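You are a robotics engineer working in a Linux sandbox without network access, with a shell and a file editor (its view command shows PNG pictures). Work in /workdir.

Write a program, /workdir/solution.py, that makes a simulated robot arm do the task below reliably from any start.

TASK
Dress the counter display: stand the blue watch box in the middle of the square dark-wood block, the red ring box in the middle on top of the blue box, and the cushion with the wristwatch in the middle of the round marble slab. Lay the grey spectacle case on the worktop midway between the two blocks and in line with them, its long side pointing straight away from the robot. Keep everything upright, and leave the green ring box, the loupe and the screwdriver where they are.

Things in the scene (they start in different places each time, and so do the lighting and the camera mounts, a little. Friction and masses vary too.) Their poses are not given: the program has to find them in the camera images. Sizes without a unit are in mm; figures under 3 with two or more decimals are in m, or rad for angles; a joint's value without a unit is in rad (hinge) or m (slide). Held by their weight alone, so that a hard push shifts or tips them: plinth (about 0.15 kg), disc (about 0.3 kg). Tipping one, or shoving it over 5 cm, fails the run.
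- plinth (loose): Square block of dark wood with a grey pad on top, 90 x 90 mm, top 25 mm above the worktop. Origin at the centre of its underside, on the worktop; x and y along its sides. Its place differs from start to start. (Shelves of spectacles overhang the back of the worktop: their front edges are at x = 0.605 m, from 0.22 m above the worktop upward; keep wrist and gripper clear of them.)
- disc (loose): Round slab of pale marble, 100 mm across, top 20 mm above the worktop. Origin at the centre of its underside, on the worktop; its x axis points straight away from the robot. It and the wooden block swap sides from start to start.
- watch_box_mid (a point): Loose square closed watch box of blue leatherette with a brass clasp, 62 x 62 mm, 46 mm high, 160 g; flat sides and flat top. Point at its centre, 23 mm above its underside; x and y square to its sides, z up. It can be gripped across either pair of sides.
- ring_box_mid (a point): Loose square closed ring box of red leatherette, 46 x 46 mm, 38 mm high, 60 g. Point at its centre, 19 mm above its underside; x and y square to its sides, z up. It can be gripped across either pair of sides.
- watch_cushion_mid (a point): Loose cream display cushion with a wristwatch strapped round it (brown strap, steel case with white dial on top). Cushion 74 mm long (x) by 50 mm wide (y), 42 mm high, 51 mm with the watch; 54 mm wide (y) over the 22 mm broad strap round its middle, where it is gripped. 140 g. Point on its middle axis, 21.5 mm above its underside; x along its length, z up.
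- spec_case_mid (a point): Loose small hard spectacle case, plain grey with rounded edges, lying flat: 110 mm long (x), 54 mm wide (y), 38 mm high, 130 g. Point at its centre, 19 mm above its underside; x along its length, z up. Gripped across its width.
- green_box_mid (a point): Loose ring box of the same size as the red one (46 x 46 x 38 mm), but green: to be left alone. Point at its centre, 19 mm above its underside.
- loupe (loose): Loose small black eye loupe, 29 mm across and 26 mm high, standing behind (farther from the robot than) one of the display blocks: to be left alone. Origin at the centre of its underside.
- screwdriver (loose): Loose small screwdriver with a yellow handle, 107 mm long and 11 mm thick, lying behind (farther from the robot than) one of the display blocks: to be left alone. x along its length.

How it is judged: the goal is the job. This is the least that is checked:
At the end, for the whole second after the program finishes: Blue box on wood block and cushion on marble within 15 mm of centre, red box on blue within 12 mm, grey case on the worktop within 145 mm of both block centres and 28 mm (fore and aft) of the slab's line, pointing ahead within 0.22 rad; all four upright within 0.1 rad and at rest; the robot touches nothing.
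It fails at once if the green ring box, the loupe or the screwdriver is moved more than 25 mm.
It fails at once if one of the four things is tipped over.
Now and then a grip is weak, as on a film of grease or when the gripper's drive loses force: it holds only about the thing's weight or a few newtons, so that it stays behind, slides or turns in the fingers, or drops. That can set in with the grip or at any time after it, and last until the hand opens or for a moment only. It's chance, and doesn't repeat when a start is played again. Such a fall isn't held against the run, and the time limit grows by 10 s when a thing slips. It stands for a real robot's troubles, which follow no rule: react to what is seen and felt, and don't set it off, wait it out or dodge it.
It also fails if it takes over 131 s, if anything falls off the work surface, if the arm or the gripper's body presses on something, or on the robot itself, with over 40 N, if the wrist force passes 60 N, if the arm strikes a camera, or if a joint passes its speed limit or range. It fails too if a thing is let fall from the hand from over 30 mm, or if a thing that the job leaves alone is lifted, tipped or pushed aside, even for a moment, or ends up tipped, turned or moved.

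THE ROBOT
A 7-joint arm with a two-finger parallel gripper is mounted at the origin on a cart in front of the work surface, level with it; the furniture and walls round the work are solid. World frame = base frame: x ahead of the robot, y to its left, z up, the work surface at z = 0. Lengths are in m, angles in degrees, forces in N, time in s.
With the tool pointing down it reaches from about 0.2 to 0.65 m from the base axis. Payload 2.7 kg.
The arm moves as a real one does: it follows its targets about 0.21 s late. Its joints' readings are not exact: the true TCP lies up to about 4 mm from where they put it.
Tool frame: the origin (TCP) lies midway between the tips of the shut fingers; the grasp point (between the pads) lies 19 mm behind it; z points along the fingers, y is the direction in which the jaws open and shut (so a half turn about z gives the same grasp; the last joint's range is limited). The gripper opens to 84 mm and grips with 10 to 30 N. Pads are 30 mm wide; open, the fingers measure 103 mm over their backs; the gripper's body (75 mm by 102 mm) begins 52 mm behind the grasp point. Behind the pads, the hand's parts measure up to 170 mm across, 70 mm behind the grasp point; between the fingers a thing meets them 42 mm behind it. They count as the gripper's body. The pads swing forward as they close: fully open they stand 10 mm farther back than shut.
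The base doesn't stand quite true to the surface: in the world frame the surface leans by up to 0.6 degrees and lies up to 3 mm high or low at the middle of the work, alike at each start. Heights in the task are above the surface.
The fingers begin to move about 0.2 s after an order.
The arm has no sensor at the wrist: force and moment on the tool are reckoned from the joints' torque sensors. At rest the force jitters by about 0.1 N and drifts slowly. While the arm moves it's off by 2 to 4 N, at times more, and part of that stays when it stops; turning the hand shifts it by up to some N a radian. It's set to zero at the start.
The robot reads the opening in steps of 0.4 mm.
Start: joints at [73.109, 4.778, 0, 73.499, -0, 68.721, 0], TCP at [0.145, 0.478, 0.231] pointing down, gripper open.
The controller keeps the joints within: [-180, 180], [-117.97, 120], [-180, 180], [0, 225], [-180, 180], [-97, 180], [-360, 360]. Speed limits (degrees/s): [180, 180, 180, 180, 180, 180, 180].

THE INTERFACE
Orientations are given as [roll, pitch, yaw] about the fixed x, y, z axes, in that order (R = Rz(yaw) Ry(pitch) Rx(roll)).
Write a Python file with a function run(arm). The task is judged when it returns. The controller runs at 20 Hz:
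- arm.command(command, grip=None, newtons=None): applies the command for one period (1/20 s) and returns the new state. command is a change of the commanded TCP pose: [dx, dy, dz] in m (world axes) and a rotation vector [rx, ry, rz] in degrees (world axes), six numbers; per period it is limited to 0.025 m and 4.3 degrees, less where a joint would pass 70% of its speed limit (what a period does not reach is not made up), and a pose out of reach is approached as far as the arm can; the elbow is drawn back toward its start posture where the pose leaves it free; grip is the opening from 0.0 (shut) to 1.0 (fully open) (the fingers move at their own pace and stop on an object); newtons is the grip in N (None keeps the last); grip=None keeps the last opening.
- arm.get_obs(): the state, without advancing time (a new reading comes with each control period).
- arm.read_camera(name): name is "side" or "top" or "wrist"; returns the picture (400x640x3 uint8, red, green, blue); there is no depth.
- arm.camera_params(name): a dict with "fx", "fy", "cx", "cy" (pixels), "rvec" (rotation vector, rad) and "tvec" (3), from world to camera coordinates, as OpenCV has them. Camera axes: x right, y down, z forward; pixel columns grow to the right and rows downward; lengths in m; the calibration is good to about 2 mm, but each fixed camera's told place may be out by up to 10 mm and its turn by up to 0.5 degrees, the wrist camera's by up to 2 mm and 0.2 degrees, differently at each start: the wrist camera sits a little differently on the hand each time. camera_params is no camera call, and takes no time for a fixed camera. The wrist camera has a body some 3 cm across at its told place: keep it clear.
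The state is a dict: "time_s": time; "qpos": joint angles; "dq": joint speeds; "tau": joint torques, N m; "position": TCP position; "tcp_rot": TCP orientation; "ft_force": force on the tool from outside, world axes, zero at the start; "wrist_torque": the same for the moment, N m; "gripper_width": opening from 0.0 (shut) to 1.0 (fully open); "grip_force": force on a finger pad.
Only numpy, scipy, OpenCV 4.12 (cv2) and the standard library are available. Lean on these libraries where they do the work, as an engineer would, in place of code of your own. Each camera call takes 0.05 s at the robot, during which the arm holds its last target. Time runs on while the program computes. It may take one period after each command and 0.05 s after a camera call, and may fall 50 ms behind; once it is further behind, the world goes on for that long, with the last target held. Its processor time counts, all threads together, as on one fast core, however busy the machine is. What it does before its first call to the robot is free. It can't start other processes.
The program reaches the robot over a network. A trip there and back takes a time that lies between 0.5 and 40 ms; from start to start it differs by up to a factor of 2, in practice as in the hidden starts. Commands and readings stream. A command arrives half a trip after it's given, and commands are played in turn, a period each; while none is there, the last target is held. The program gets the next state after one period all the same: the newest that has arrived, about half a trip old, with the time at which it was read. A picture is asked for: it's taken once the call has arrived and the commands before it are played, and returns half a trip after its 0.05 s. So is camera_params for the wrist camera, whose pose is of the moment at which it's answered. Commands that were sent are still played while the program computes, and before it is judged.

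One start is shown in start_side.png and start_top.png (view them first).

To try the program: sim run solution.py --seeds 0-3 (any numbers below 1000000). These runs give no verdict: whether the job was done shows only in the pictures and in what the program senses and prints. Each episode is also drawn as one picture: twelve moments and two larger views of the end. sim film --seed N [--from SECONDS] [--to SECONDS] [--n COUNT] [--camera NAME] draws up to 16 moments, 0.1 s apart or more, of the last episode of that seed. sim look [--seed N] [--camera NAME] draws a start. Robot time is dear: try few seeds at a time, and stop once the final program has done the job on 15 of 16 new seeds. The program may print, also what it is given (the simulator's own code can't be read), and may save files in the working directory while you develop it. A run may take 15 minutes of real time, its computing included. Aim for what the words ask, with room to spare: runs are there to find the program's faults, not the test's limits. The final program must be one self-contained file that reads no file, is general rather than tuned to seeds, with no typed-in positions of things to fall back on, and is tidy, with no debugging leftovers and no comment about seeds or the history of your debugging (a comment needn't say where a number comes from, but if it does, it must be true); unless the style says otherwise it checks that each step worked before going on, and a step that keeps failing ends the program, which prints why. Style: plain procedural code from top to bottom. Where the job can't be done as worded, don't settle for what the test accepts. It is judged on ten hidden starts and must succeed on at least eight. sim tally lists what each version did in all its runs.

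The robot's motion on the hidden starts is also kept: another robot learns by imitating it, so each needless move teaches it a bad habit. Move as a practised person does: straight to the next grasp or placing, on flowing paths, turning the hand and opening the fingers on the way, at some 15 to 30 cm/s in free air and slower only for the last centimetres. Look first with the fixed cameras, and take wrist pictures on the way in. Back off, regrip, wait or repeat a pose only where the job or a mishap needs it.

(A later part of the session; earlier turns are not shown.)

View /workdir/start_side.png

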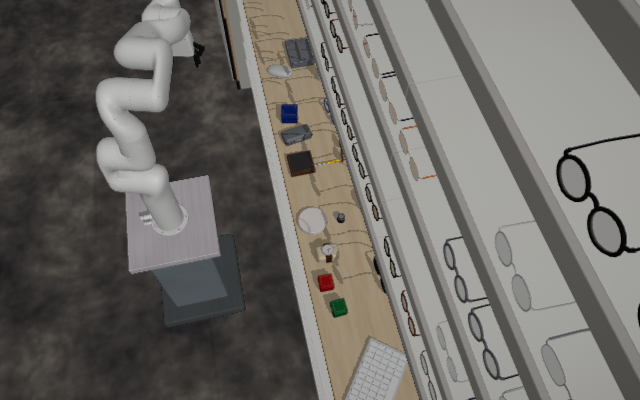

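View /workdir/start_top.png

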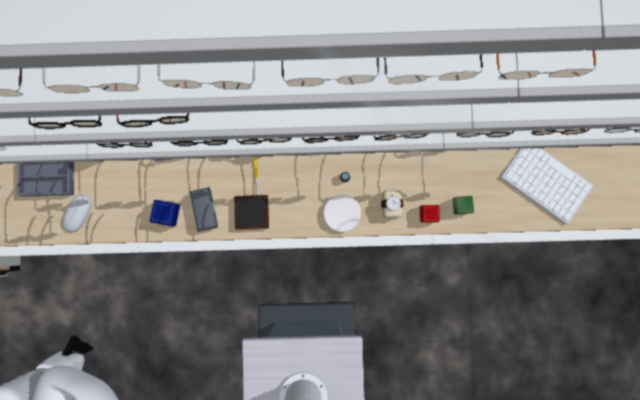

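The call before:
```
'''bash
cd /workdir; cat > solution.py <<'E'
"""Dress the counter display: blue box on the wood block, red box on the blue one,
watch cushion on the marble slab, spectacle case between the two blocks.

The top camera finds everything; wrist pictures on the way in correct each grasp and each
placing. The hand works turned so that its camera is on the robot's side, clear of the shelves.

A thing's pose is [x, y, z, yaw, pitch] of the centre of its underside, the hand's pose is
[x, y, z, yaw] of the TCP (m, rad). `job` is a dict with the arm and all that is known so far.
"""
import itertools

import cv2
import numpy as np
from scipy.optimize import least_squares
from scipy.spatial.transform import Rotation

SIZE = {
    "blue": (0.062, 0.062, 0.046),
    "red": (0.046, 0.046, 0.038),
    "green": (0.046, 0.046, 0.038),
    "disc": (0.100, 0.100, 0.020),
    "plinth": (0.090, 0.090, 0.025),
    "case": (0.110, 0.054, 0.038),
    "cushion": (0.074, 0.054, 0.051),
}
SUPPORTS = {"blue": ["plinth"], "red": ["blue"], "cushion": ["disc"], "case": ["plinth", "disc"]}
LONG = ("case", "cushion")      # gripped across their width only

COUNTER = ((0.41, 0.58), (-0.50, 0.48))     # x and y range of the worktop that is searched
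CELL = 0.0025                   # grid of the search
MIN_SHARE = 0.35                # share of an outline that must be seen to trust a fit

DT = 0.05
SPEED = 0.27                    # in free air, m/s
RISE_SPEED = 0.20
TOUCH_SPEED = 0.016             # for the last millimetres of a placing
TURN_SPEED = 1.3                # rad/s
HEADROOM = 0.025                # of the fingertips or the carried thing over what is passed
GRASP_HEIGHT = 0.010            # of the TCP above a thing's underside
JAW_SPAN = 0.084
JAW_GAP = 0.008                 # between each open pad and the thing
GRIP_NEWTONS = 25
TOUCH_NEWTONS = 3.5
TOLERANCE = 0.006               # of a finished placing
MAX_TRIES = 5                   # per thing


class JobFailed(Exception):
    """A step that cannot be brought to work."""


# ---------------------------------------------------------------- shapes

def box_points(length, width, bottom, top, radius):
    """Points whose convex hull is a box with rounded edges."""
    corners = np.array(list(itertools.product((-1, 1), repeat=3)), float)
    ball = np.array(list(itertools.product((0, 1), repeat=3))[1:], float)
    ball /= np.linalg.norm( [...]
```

View /workdir/d/m.png

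```text
seed 6: ran (30.43 s, 0.35 s of it while the program computed)
  peaks (forces smoothed over 0.04 s; joint_speed as a share of its limit): {'wrist_N': 14.44, 'joint_speed': 0.5}
  printed:
    10.0 s: lost track of the cushion, looking for it
    The display is dressed.
    blue [ 1.5 -0.4  3.1] red [ 0.4  0.  -0.2] cushion [-0.1  0.1  3.4] case [-0.  -0.2  2.7] d/r_1799217851008.pkl
seed 6 drawn, picture: /workdir/pics/film_6_6.png
1 run
0 0.00 survey blue [490.2 245.8  -0.   11.9  -0. ] d [ 0.2  3.3 -0.   1.9 -0. ] 0.90 hand [0. 0. 0. 0.]
0 0.00 survey red [ 476.8 -452.2   -0.    11.    -0. ] d [-0.7 -4.7 -0.   1.  -0. ] 0.84 hand [0. 0. 0. 0.]
0 0.00 survey green [ 474.2 -362.3   -0.     1.4   -0. ] d [-0.8 -4.8 -0.   1.4 -0. ] 0.93 hand [0. 0. 0. 0.]
0 0.00 survey disc [485.7 123.6  -0.   -0.1   0. ] d [ 0.7  1.1 -0.  -0.1  0. ] 1.00 hand [0. 0. 0. 0.]
0 0.00 survey plinth [ 478.3 -119.    -0.     4.7   -0. ] d [ 0.8 -1.5 -0.   4.7 -0. ] 1.00 hand [0. 0. 0. 0.]
0 0.00 survey case [493.8 348.2  -0.  -10.4   0. ] d [ 1.3  5.7 -0.  -0.4  0. ] 1.00 hand [0. 0. 0. 0.]
0 0.00 survey cushion [ 498.4 -252.9    0.    -7.6   -0. ] d [ 0.9 -0.4  0.   2.4 -0. ] 0.53 hand [0. 0. 0. 0.]
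1 2.15 locate case [496.8 353.6  -2.3 -11.5   0. ] d [10.5 -4.6 -2.3 -1.5  0. ] 0.97 hand [446.8 366.7  90.5 156.5]
2 5.19 see_in_hand case [487.8  63.4  68.5 178.1   0.7] d [0.1 0.1 0.  0.  0.7] 0.62 hand [487.6  63.2  78.5 178.1]
2 5.19 refine plinth [ 479.  -116.2   -2.9    3.9   -0. ] d [-2.4 -2.6 -0.5 -0.8  0. ] 0.74 hand [487.6  63.2  78.5 178.1]
2 5.19 refine disc [489.3 129.6  -3.4  -1.2  -0. ] d [ 3.   3.2 -0.5 -1.1 -0. ] 0.65 hand [487.6  63.2  78.5 178.1]
3 6.78 refine case [484.6   6.5  -0.3   0.1  -0. ] d [ 0.5 -0.2  2.8  0.1 -0. ] 0.91 hand [484.1   6.6   9.1 180. ]
4 8.23 locate cushion [ 498.9 -249.9    2.3   -7.8   -0. ] d [-0.7  2.   5.7  2.2 -0. ] 0.57 hand [ 499.2 -192.7   77.8  174. ]
5 10.93 locate cushion [ 499.7 -247.     2.4   -7.9   -0. ] d [ 1.1  0.   2.4  2.1 -0. ] 0.70 hand [ 498.7 -241.9   98.7  173.3]
5 10.93 locate cushion [ 499.2 -246.9    3.4   -7.9    0. ] d [ 13.   -2.4 -21.6   2.1   0. ] 0.68 hand [ 498.7 -241.9   98.7  173.3]
5 10.93 locate cushion [ 498.6 -246.8    4.5   -8.1    0. ] d [ 25.   -4.8 -45.5   1.9   0. ] 0.66 hand [ 498.7 -241.9   98.7  173.3]
5 10.93 locate cushion [ 446.5 -183.1   70.7  -86.    -0. ] d [ 0.4  1.4  0.7  4.  -0. ] 0.23 hand [ 498.7 -241.9   98.7  173.3]
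5 10.93 refine green [ 474.1 -356.9    1.1    2.9   -0. ] d [-0.5  2.4 -1.2  1.5 -0. ] 0.91 hand [ 498.7 -241.9   98.7  173.3]
5 10.93 refine plinth [ 482.1 -113.    -3.6    4.2   -0. ] d [ 3.2  3.2 -0.7  0.2 -0. ] 0.99 hand [ 498.7 -241.9   98.7  173.3]
6 11.18 locate cushion [ 499.7 -247.1    2.7   -7.7   -0. ] d [ 2.5 -0.1  0.3  2.3 -0. ] 0.72 hand [ 498.6 -244.8  100.1  173.4]
7 14.32 see_in_hand cushion [491.1  73.3  61.7 178.9   0.4] d [-0.3  0.1 -0.5  0.   0.4] 0.52 hand [491.4  73.1  72.2 178.9]
7 14.32 refine disc [489.  129.3  -3.3  -2.4  -0. ] d [-0.3 -0.3  0.  -1.1 -0. ] 0.71 hand [491.4  73.1  72.2 178.9]
8 15.61 refine cushion [489.  129.4  20.1   1.4  -0. ] d [-0.1  0.1  3.4  1.4 -0. ] 0.62 hand [489.3 129.2  30.7 180. ]
9 16.66 locate blue [492.7 252.6  -2.9   9.8  -0. ] d [ 5.   3.9 -4.  -0.2 -0. ] 0.96 hand [490.9 202.5 100.5 187.2]
10 20.11 see_in_hand blue [482.6 -60.4  97.1 185.1   0.1] d [-1.5 -0.2  1.5  0.1  0.1] 0.71 hand [484.1 -60.2 105.6 185. ]
10 20.11 refine plinth [ 480.3 -115.9   -2.6    3.8   -0. ] d [-1.8 -2.9  1.  -0.4 -0. ] 0.78 hand [484.1 -60.2 105.6 185. ]
11 21.65 refine blue [ 481.1 -116.    25.6    4.4   -0. ] d [ 0.8 -0.1  3.2  0.6 -0. ] 0.85 hand [ 481.9 -115.8   34.   183.8]
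12 23.39 locate red [ 477.9 -445.4    1.2    5.1   -0. ] d [ 1.1 -2.5  4.   5.1 -0. ] 1.00 hand [ 480.9 -390.2  102.1  189.7]
13 26.68 see_in_hand red [ 481.8 -171.    97.6  184.7    0.8] d [ 0.4 -0.   1.   0.1  0.8] 0.60 hand [ 481.4 -170.9  106.6  184.6]
13 26.68 refine blue [ 481.8 -116.3   25.5    4.7   -0. ] d [ 0.7 -0.3 -0.2  0.3 -0. ] 0.75 hand [ 481.4 -170.9  106.6  184.6]
14 28.13 refine red [ 482.2 -116.3   71.3    4.9   -0. ] d [ 0.4  0.  -0.2  0.2 -0. ] 0.99 hand [ 481.4 -116.3   80.   184.7]
0.36 pick [145.8 478.2 231.1  73.3] [145.3 478.4 231.3] F [-0.  0. -0.] jaws 70 84.1 gf 0.0
0.41 pick [147.4 477.6 230.3  73.7] [145.3 478.4 231.3] F [-0.  0.  0.] jaws 70 84.1 gf 0.0
0.46 pick [150.5 476.5 228.9  74.5] [145.3 478.4 231.3] F [-0.   0.1 -0. ] jaws 70 84.1 gf 0.0
0.51 pick [155.2 474.7 226.7  75.9] [145.5 478.4 231.2] F [-0.4 -0.1  0. ] jaws 70 84.1 gf 0.0
0.56 pick [161.7 472.3 223.6  77.7] [146.2 478.2 230.9] F [-0.4  0.1  0.7] jaws 70 83.4 gf 0.0
0.61 pick [169.9 469.2 219.8  79.9] [147.6 477.7 230.3] F [-0.9 -0.1  1.2] jaws 70 76.7 gf 0.0
0.66 pick [179.6 465.6 215.3  82.6] [150.  476.8 229.1] F [-1.6  0.2  1.6] jaws 70 70.6 gf 0.0
0.71 pick [190.2 461.6 210.2  85.6] [153.8 475.5 227.3] F [-2.9  0.   1.4] jaws 70 69.9 gf 0.0
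0.76 pick [201.5 457.4 205.   88.7] [159.  473.7 224.9] F [-3.6  0.7  1.9] jaws 70 69.9 gf 0.0
0.81 pick [212.7 453.2 199.7  91.8] [165.7 471.3 221.8] F [-3.1  0.4  1.5] jaws 70 69.9 gf 0.0
0.86 pick [224.  449.  194.4  94.9] [173.7 468.5 218.1] F [-3.   1.1  1.8] jaws 70 69.9 gf 0.0
0.91 pick [235.2 444.8 189.2  98. ] [182.9 465.1 213.7] F [-2.4  0.7  0.1] jaws 70 69.9 gf 0.0
0.96 pick [246.5 440.6 183.9 101.1] [192.9 461.5 209.1] F [-3.8  0.1  0.1] jaws 70 69.9 gf 0.0
1.01 pick [257.7 436.4 178.6 104.2] [203.3 457.7 204.2] F [-3.2  0.9  1. ] jaws 70 69.9 gf 0.0
1.06 pick [268.9 432.2 173.4 107.3] [214.1 453.7 199.2] F [-4.1  1.2  0.2] jaws 70 69.9 gf 0.0
1.11 pick [280.2 428.  168.1 110.5] [225.1 449.6 194. ] F [-3.8  1.3  1.3] jaws 70 69.9 gf 0.0
1.16 pick [291.4 423.8 162.8 113.6] [236.2 445.5 188.9] F [-4.   1.1  1.8] jaws 70 69.9 gf 0.0
1.21 pick [302.7 419.6 157.6 116.7] [247.3 441.4 183.7] F [-4.3  0.5  1.7] jaws 70 69.9 gf 0.0
1.26 pick [313.9 415.4 152.3 119.8] [258.5 437.2 178.5] F [-3.9  1.1  1.2] jaws 70 69.9 gf 0.0
1.31 pick [325.1 411.2 147.  122.9] [269.7 433.  173.2] F [-4.4  1.2  0.9] jaws 70 69.9 gf 0.0
1.36 pick [336.4 407.  141.8 126. ] [280.9 428.8 167.9] F [-4.4  0.9  1.6] jaws 70 69.9 gf 0.0
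1.41 pick [347.6 402.8 136.5 129.1] [292.1 424.6 162.7] F [-5.3  0.4  0.8] jaws 70 69.9 gf 0.0
1.46 pick [358.9 398.6 131.2 132.2] [303.3 420.4 157.5] F [-5.4  1.9  1.1] jaws 70 69.9 gf 0.0
1.51 pick [370.1 394.4 126.  135.4] [314.6 416.2 152.2] F [-6.2  0.3  1.4] jaws 70 69.9 gf 0.0
1.56 pick [381.4 390.2 120.7 138.5] [325.8 412.  147. ] F [-5.7  0.5  0.7] jaws 70 69.9 gf 0.0
1.61 pick [392.6 386.  115.4 141.6] [337.1 407.8 141.7] F [-6.1 -0.   1. ] jaws 70 69.9 gf 0.0
1.66 pick [403.8 381.8 110.1 144.7] [348.2 403.7 136.5] F [-5.4 -0.8  0.2] jaws 70 69.9 gf 0.0
1.71 pick [415.1 377.6 104.9 147.8] [359.5 399.5 131.3] F [-6.2 -0.9 -0.1] jaws 70 69.9 gf 0.0
1.76 pick [426.3 373.4  99.6 150.9] [370.8 395.2 126. ] F [-7.3 -0.7  0.1] jaws 70 69.9 gf 0.0
1.81 pick [437.6 369.2  94.3 154. ] [382.  391.  120.8] F [-7.2 -0.3  0.3] jaws 70 69.9 gf 0.0
1.86 pick [448.8 365.   89.1 157.1] [393.3 386.8 115.5] F [-7.3 -0.4  0.2] jaws 70 69.9 gf 0.0
1.91 pick [459.5 361.   84.1 160.1] [404.5 382.6 110.3] F [-7.2 -0.3  0.7] jaws 70 69.9 gf 0.0
1.96 pick [469.1 357.4  79.5 162.8] [415.8 378.4 105. ] F [-6.6 -0.8  0.4] jaws 70 69.9 gf 0.0
2.01 pick [477.3 354.3  75.7 165. ] [427.  374.2  99.8] F [-6.9 -2.   0. ] jaws 70 69.9 gf 0.0
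2.06 pick [483.9 351.9  72.6 166.8] [438.  370.1  94.6] F [-7.4 -0.7  0.9] jaws 70 69.9 gf 0.0
2.20 pick [488.9 350.7  69.9 168. ] [465.5 359.2  81.6] F [-7.8 -2.   0. ] jaws 70 69.9 gf 0.0
2.25 pick [492.7 350.9  66.8 168.6] [472.1 356.3  78.2] F [-7.6 -2.2 -0.2] jaws 70 69.9 gf 0.0
2.30 pick [495.2 352.   63.  168.7] [477.  354.2  75.8] F [-7.7 -1.9  0.5] jaws 70 69.9 gf 0.0
2.35 pick [496.5 353.1  58.3 168.6] [481.2 352.9  73.6] F [-8.  -2.2  0.5] jaws 70 69.9 gf 0.0
2.40 pick [496.8 353.6  52.3 168.5] [485.2 352.2  71.3] F [-7.8 -2.2  0.4] jaws 70 69.9 gf 0.0
2.45 pick [496.8 353.6  45.4 168.5] [488.7 352.   68.6] F [-7.6 -2.7  1.1] jaws 70 69.9 gf 0.0
2.50 pick [496.8 353.6  37.8 168.5] [491.6 352.3  65.3] F [-6.3 -3.4  1.3] jaws 70 69.9 gf 0.0
2.55 pick [496.8 353.6  30.3 168.5] [493.7 352.7  61.2] F [-6.1 -2.7  2.1] jaws 70 69.9 gf 0.0
2.60 pick [496.8 353.6  23.3 168.5] [495.1 353.1  56.1] F [-6.3 -2.9  1.6] jaws 70 69.9 gf 0.0
2.65 pick [496.8 353.6  17.4 168.5] [496.  353.4  50.2] F [-5.9 -2.5  2.1] jaws 70 69.9 gf 0.0
2.70 pick [496.8 353.6  12.9 168.5] [496.4 353.6  43.7] F [-6.1 -1.9  2.6] jaws 70 69.9 gf 0.0
2.75 pick [496.8 353.6   9.9 168.5] [496.6 353.6  37. ] F [-6.4 -3.1  1.8] jaws 70 69.9 gf 0.0
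2.80 pick [496.8 353.6   8.3 168.5] [496.7 353.6  30.4] F [-6.6 -3.3  1. ] jaws 70 69.9 gf 0.0
2.85 pick [496.8 353.6   7.7 168.5] [496.6 353.6  24.3] F [-6.  -3.3  1. ] jaws 70 69.9 gf 0.0
2.90 pick [496.8 353.6   7.7 168.5] [496.5 353.5  19.2] F [-6.2 -3.1  1.5] jaws 0 69.9 gf 0.0
2.95 pick [496.8 353.6   7.7 168.5] [496.4 353.4  15.2] F [-6.  -2.7  1.2] jaws 0 69.9 gf 0.0
3.00 pick [496.8 353.6   7.7 168.5] [496.4 353.4  12.3] F [-5.5 -3.   1.6] jaws 0 69.9 gf 0.0
3.05 pick [496.8 353.6   7.7 168.5] [496.4 353.4  10.4] F [-5.5 -2.6  1.6] jaws 0 69.9 gf 0.0
3.10 pick [496.8 353.6   7.7 168.5] [496.4 353.4   9.2] F [-5.6 -2.7  1.5] jaws 0 69.6 gf 0.0
3.15 pick [496.8 353.6   7.7 168.5] [496.5 353.5   8.5] F [-5.7 -2.9  1.5] jaws 0 62.8 gf 0.0
3.20 pick [496.8 353.6   7.7 168.5] [496.6 353.5   8.1] F [-6.2 -1.7  2.9] jaws 0 55.4 gf 1.2
3.25 pick [496.8 353.6   7.7 168.5] [496.9 353.7   8.4] F [-5.  -2.5  0.6] jaws 0 53.6 gf 28.8
3.30 pick [496.8 353.6   7.7 168.5] [496.9 353.7   8.3] F [-5.9 -3.5  4.1] jaws 0 53.6 gf 29.4
3.35 carry [496.8 353.6   8.6 168.5] [496.9 353.8   8.3] F [-6.  -3.6  3.5] jaws 0 53.6 gf 29.2
3.40 carry [496.8 353.6  11.  168.5] [497.  353.8   8.3] F [-6.  -3.5  3.6] jaws 0 53.6 gf 29.2
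3.45 carry [496.8 353.6  15.5 168.5] [497.  353.8   8.3] F [-5.4 -3.2  2. ] jaws 0 53.6 gf 29.0
3.50 carry [496.8 353.6  21.9 168.5] [496.8 353.7   8.4] F [-5.2 -3.1  0.1] jaws 0 53.6 gf 28.8
3.55 carry [496.8 353.6  29.9 168.5] [496.5 353.5   9. ] F [-5.  -3.2 -0.9] jaws 0 53.6 gf 28.8
3.60 carry [496.8 353.6  38.7 168.5] [496.2 353.3  10.7] F [-5.3 -3.2 -1.8] jaws 0 53.6 gf 28.8
3.65 carry [496.8 353.   47.6 168.5] [496.1 353.2  13.9] F [-5.8 -3.5 -3.2] jaws 0 53.6 gf 28.8
3.70 carry [496.7 351.1  56.5 168.6] [496.  353.1  18.7] F [-6.6 -2.8 -3.5] jaws 0 53.6 gf 28.8
3.75 carry [496.6 347.5  64.5 168.7] [496.  353.1  24.8] F [-7.1 -3.3 -3. ] jaws 0 53.6 gf 28.8
3.80 carry [496.4 341.9  70.9 168.9] [496.2 353.   32. ] F [-6.7 -2.8 -3. ] jaws 0 53.6 gf 28.8
3.85 carry [496.1 334.2  75.3 169.1] [496.3 352.4  39.9] F [-6.7 -2.5 -4. ] jaws 0 53.6 gf 28.8
3.90 carry [495.8 324.5  77.8 169.5] [496.3 350.8  47.9] F [-6.4 -1.5 -2.9] jaws 0 53.6 gf 28.8
3.95 carry [495.4 313.1  78.7 169.8] [496.4 348.1  55.6] F [-5.8 -0.6 -3.3] jaws 0 53.6 gf 28.8
4.00 carry [495.  300.4  78.7 170.3] [496.4 343.9  62.4] F [-6.9 -0.8 -2.1] jaws 0 53.6 gf 28.8
4.05 carry [494.5 287.1  78.7 170.7] [496.4 337.9  67.9] F [-6.1 -0.6 -0.8] jaws 0 53.6 gf 28.8
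4.10 carry [494.1 273.8  78.7 171.2] [496.3 330.1  72. ] F [-6.  -0.7 -0.8] jaws 0 53.6 gf 28.8
4.15 carry [493.6 260.5  78.7 171.6] [496.1 320.5  74.7] F [-6.1 -1.4 -0.8] jaws 0 53.6 gf 28.8
4.20 carry [493.2 247.2  78.7 172. ] [495.8 309.6  76.3] F [-5.4 -1.1 -0.9] jaws 0 53.6 gf 28.8
4.25 carry [492.7 233.9  78.7 172.5] [495.5 297.7  77.2] F [-6.1 -1.  -0.9] jaws 0 53.6 gf 28.8
4.30 carry [492.3 220.6  78.7 172.9] [495.2 285.2  77.8] F [-6.7 -1.6 -0.5] jaws 0 53.6 gf 28.8
4.35 carry [491.8 207.3  78.7 173.4] [494.8 272.3  78.1] F [-6.4 -0.9 -0.7] jaws 0 53.6 gf 28.8
4.40 carry [491.3 194.   78.7 173.8] [494.4 259.2  78.3] F [-6.1 -1.1 -1.7] jaws 0 53.6 gf 28.8
4.45 carry [490.9 180.7  78.7 174.3] [494.  246.   78.4] F [-6.2 -1.8 -1.6] jaws 0 53.6 gf 28.8
4.50 carry [490.4 167.4  78.7 174.7] [493.5 232.8  78.5] F [-5.8 -2.7 -1.5] jaws 0 53.6 gf 28.8
4.55 carry [490.  154.1  78.7 175.1] [493.1 219.5  78.5] F [-6.8 -1.3 -0.2] jaws 0 53.6 gf 28.8
4.60 carry [489.5 140.8  78.7 175.6] [492.7 206.2  78.5] F [-7.6 -2.6  0. ] jaws 0 53.6 gf 28.8
4.65 carry [489.1 127.5  78.7 176. ] [492.2 192.9  78.5] F [-7.1 -1.9 -0.7] jaws 0 53.6 gf 28.8
4.70 carry [488.6 114.2  78.7 176.5] [491.7 179.6  78.5] F [-7.  -2.2 -1.2] jaws 0 53.6 gf 28.8
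4.75 carry [488.2 100.9  78.7 176.9] [491.3 166.3  78.5] F [-7.5 -2.2 -0.6] jaws 0 53.6 gf 28.8
4.80 carry [487.7  87.5  78.7 177.4] [490.8 153.   78.5] F [-7.  -1.7 -1. ] jaws 0 53.6 gf 28.8
4.85 carry [487.3  74.2  78.7 177.8] [490.3 139.7  78.5] F [-6.4 -1.  -0.9] jaws 0 53.6 gf 28.8
4.90 carry [486.8  60.9  78.7 178.2] [489.9 126.5  78.5] F [-7.4 -1.2 -1.1] jaws 0 53.6 gf 28.8
4.95 carry [486.4  48.3  78.7 178.7] [489.4 113.2  78.5] F [-6.9 -1.8 -0.7] jaws 0 53.6 gf 28.8
5.00 carry [486.   36.9  78.7 179. ] [489.   99.9  78.5] F [-7.7 -2.2 -0.6] jaws 0 53.6 gf 28.8
5.05 carry [485.7  27.2  78.7 179.4] [488.5  86.6  78.5] F [-6.9 -2.  -0.9] jaws 0 53.6 gf 28.8
5.10 carry [485.4  19.5  78.7 179.6] [488.   73.6  78.5] F [-6.4 -2.6 -1.2] jaws 0 53.6 gf 28.8
5.24 carry [485.   13.6  78.1 179.8] [486.7  40.9  78.5] F [-6.9 -4.  -0.8] jaws 0 53.6 gf 28.8
5.29 carry [484.6   9.7  76.6 179.9] [486.3  33.   78.5] F [-7.1 -3.3 -0.5] jaws 0 53.6 gf 28.8
5.34 carry [484.2   7.4  73.7 180. ] [485.9  27.2  78.4] F [-7.6 -1.8 -0.4] jaws 0 53.6 gf 28.8
5.39 carry [484.    6.6  69.3 180. ] [485.6  22.4  78.2] F [-7.7 -1.6 -0. ] jaws 0 53.6 gf 28.8
5.44 carry [484.    6.6  63.7 180. ] [485.3  18.2  77.6] F [-6.7 -1.6  0.4] jaws 0 53.6 gf 28.8
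5.49 carry [484.    6.6  57.  180. ] [485.1  14.5  76.2] F [-7.  -2.7  1.2] jaws 0 53.6 gf 28.8
5.54 carry [484.    6.6  49.7 180. ] [484.9  11.7  73.9] F [-7.1 -3.1  1.2] jaws 0 53.6 gf 28.8
5.59 carry [484.    6.6  42.5 180. ] [484.8   9.7  70.6] F [-6.6 -3.8  1.5] jaws 0 53.6 gf 28.8
5.64 carry [484.    6.6  35.2 180. ] [484.7   8.4  66.2] F [-5.9 -3.6  1.1] jaws 0 53.6 gf 28.8
5.69 carry [484.    6.6  28.6 180. ] [484.6   7.6  60.8] F [-6.2 -3.5  1.4] jaws 0 53.6 gf 28.8
5.74 carry [484.    6.6  22.9 180. ] [484.5   7.2  54.7] F [-7.  -2.9  1.5] jaws 0 53.6 gf 28.8
5.79 carry [484.    6.6  18.5 180. ] [484.4   6.9  48.2] F [-7.7 -3.7  0.7] jaws 0 53.6 gf 28.8
5.84 place [484.    6.6  15.3 180. ] [484.2   6.8  41.6] F [-6.7 -3.8  0.6] jaws 0 53.6 gf 28.8
5.89 place [484.    6.6  12.9 180. ] [484.1   6.7  35.2] F [-5.7 -3.9  0.3] jaws 0 53.6 gf 28.8
5.94 place [484.    6.6  11.6 180. ] [483.9   6.7  29.4] F [-6.5 -3.5  0.2] jaws 0 53.6 gf 28.8
5.99 place [484.    6.6  10.8 180. ] [483.7   6.6  24.4] F [-6.6 -3.  -0.3] jaws 0 53.6 gf 28.8
6.04 place [484.    6.6  10.1 180. ] [483.6   6.6  20.2] F [-6.5 -2.6 -0.4] jaws 0 53.6 gf 28.8
6.09 place [484.    6.6   9.3 180. ] [483.4   6.6  17. ] F [-6.5 -3.   0.6] jaws 0 53.6 gf 28.8
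6.14 place [484.    6.6   8.6 180. ] [483.4   6.6  14.6] F [-6.2 -2.7  0.6] jaws 0 53.6 gf 28.8
6.19 place [484.    6.6   7.8 180. ] [483.4   6.5  12.8] F [-6.5 -3.1  0.3] jaws 0 53.6 gf 28.8
6.24 place [484.    6.6   7.  180. ] [483.5   6.6  11.4] F [-6.1 -2.5  0.9] jaws 0 53.6 gf 28.8
6.29 place [484.    6.6   6.3 180. ] [483.6   6.5  10.3] F [-6.2 -2.7  1. ] jaws 0 53.6 gf 28.8
6.34 place [484.    6.6   5.5 180. ] [483.6   6.5   9.3] F [-7.4 -2.5  4.2] jaws 0 53.6 gf 29.4
6.39 place [484.    6.6   9.3 180. ] [484.4   6.6   9.2] F [-8.9 -2.7 10.4] jaws 70 53.6 gf 30.1
6.44 place [484.    6.6   9.3 180. ] [485.1   6.6   9.1] F [-10.3  -3.1  14.6] jaws 70 53.6 gf 30.7
6.49 place [484.    6.6   9.3 180. ] [485.4   6.5   9.2] F [-9.2 -3.3 10.1] jaws 70 53.6 gf 30.1
6.54 place [484.    6.6   9.3 180. ] [485.3   6.5   9.3] F [-6.9 -3.3  4.4] jaws 70 53.6 gf 29.4
6.59 place [484.    6.6   9.3 180. ] [485.1   6.6   9.4] F [-6.9 -3.2  0.2] jaws 70 54.0 gf 5.4
6.64 place [484.    6.6   9.3 180. ] [484.5   6.6   9.2] F [-7.2 -3.4  0.5] jaws 70 60.7 gf 0.0
6.69 place [484.    6.6   9.3 180. ] [484.2   6.6   9.1] F [-7.  -3.5  0.6] jaws 70 68.2 gf 0.0
6.83 pick [484.    6.6  10.3 180. ] [484.1   6.6   9.2] F [-6.5 -3.2  0. ] jaws 70 69.9 gf 0.0
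6.88 pick [484.    6.6  13.  180. ] [484.1   6.6   9.3] F [-6.6 -3.1  0.2] jaws 70 69.9 gf 0.0
6.93 pick [484.    6.6  17.9 180. ] [484.    6.6   9.3] F [-6.4 -3.3  0.2] jaws 70 69.9 gf 0.0
6.98 pick [484.    6.6  24.9 180. ] [483.9   6.6   9.7] F [-6.4 -3.3 -0.4] jaws 70 69.9 gf 0.0
7.03 pick [484.1   5.9  33.7 180. ] [483.7   6.6  10.8] F [-6.9 -3.1 -0.8] jaws 70 69.9 gf 0.0
7.08 pick [484.2   4.   43.5 179.9] [483.5   6.6  13. ] F [-7.3 -3.3 -1.6] jaws 70 69.9 gf 0.0
7.13 pick [484.5   0.4  53.2 179.8] [483.4   6.6  16.8] F [-7.3 -3.7 -1.8] jaws 70 69.9 gf 0.0
7.18 pick [484.9  -5.2  62.  179.7] [483.4   6.3  22.1] F [-6.7 -4.  -1.5] jaws 70 69.9 gf 0.0
7.23 pick [485.4 -12.9  69.1 179.4] [483.5   5.5  28.8] F [-7.1 -3.2 -1.6] jaws 70 69.9 gf 0.0
7.28 pick [486.1 -22.7  74.  179.1] [483.9   3.9  36.7] F [-6.3 -3.  -1. ] jaws 70 69.9 gf 0.0
7.33 pick [486.9 -34.1  76.7 178.8] [484.4   1.   44.9] F [-6.9 -1.8 -0.4] jaws 70 69.9 gf 0.0
7.38 pick [487.8 -46.8  77.6 178.4] [485.1  -3.4  53. ] F [-6.5 -2.8 -0.3] jaws 70 69.9 gf 0.0
7.43 pick [488.8 -60.1  77.6 178. ] [485.9  -9.6  60.1] F [-6.4 -1.3 -0.1] jaws 70 69.9 gf 0.0
7.48 pick [489.7 -73.5  77.6 177.6] [486.8 -17.5  66. ] F [-6.6 -2.7  0.1] jaws 70 69.9 gf 0.0
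7.53 pick [490.7 -86.8  77.6 177.2] [487.7 -27.   70.3] F [-6.5 -2.3  0.1] jaws 70 69.9 gf 0.0
7.58 pick [ 491.6 -100.1   77.6  176.8] [488.6 -37.8  73.2] F [-6.7 -1.9  0.1] jaws 70 69.9 gf 0.0
7.63 pick [ 492.6 -113.5   77.6  176.4] [489.4 -49.6  75.1] F [-6.  -2.1  0.8] jaws 70 69.9 gf 0.0
7.68 pick [ 493.5 -126.8   77.6  176. ] [490.2 -61.9  76.1] F [-6.6 -1.   0.3] jaws 70 69.9 gf 0.0
7.73 pick [ 494.5 -140.2   77.6  175.6] [491.  -74.7  76.8] F [-6.2 -1.3  0.4] jaws 70 69.9 gf 0.0
7.78 pick [ 495.4 -153.5   77.6  175.2] [491.9 -87.7  77.2] F [-7.1 -1.6 -0.2] jaws 70 69.9 gf 0.0
7.83 pick [ 496.4 -166.8   77.6  174.8] [ 492.8 -100.8   77.4] F [-6.4 -0.8 -0.2] jaws 70 69.9 gf 0.0
7.88 pick [ 497.3 -180.2   77.6  174.4] [ 493.7 -114.    77.5] F [-6.9 -1.1  0.9] jaws 70 69.9 gf 0.0
7.93 pick [ 498.3 -193.5   77.6  174. ] [ 494.7 -127.2   77.6] F [-6.5 -1.8  1.2] jaws 70 69.9 gf 0.0
7.98 pick [ 499.2 -206.2   77.6  173.6] [ 495.6 -140.5   77.7] F [-6.9 -1.7  0.4] jaws 70 69.9 gf 0.0
8.03 pick [ 500.  -217.6   77.6  173.3] [ 496.5 -153.9   77.7] F [-7.1 -1.9 -0.2] jaws 70 69.9 gf 0.0
8.08 pick [ 500.7 -227.4   77.6  173. ] [ 497.5 -167.1   77.7] F [-7.4 -1.9  0.6] jaws 70 69.9 gf 0.0
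8.13 pick [ 501.2 -235.1   77.6  172.8] [ 498.4 -180.2   77.8] F [-7.8 -2.7  0.2] jaws 70 69.9 gf 0.0
8.28 pick [ 501.3 -241.    77.1  172.6] [ 500.4 -214.7   77.8] F [-6.8 -2.1 -0. ] jaws 70 69.9 gf 0.0
8.33 pick [ 500.8 -245.4   75.5  172.4] [ 500.6 -222.4   77.8] F [-7.1 -1.8  0.2] jaws 70 69.9 gf 0.0
8.38 pick [ 499.9 -248.2   72.6  172.3] [ 500.8 -227.9   77.7] F [-7.1 -1.7  0.2] jaws 70 69.9 gf 0.0
8.43 pick [ 499.2 -249.6   68.2  172.2] [ 500.9 -232.5   77.4] F [-6.5 -0.8  0.6] jaws 70 69.9 gf 0.0
8.48 pick [ 498.9 -249.9   62.6  172.2] [ 501.1 -236.7   76.8] F [-6.8 -1.5  1. ] jaws 70 69.9 gf 0.0
8.53 pick [ 498.9 -249.9   55.9  172.2] [ 500.9 -240.7   75.5] F [-6.7 -1.4  1.4] jaws 70 69.9 gf 0.0
8.58 pick [ 498.9 -249.9   48.6  172.2] [ 500.5 -243.9   73.2] F [-6.6 -1.6  2.3] jaws 70 69.9 gf 0.0
8.63 pick [ 498.9 -249.9   41.3  172.2] [ 500.2 -246.3   69.9] F [-6.6 -1.5  1.9] jaws 70 69.9 gf 0.0
8.68 pick [ 498.9 -249.9   34.1  172.2] [ 499.9 -247.9   65.5] F [-6.8 -1.7  2.2] jaws 70 69.9 gf 0.0
8.73 pick [ 498.9 -249.9   27.4  172.2] [ 499.6 -248.9   60.1] F [-6.6 -2.3  2.7] jaws 70 69.9 gf 0.0
8.78 pick [ 498.9 -249.9   21.7  172.2] [ 499.4 -249.4   53.9] F [-6.8 -2.5  2.5] jaws 70 69.9 gf 0.0
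8.83 pick [ 498.9 -249.9   17.4  172.2] [ 499.3 -249.7   47.4] F [-6.9 -2.9  2.2] jaws 70 69.9 gf 0.0
8.88 pick [ 498.9 -249.9   14.4  172.2] [ 499.2 -249.8   40.7] F [-6.8 -3.6  2.1] jaws 70 69.9 gf 0.0
8.93 pick [ 498.9 -249.9   12.9  172.2] [ 499.1 -249.9   34.3] F [-6.7 -3.2  1.6] jaws 70 69.9 gf 0.0
8.98 pick [ 498.9 -249.9   12.3  172.2] [ 498.9 -249.8   28.6] F [-6.3 -1.8  1.6] jaws 70 69.9 gf 0.0
```

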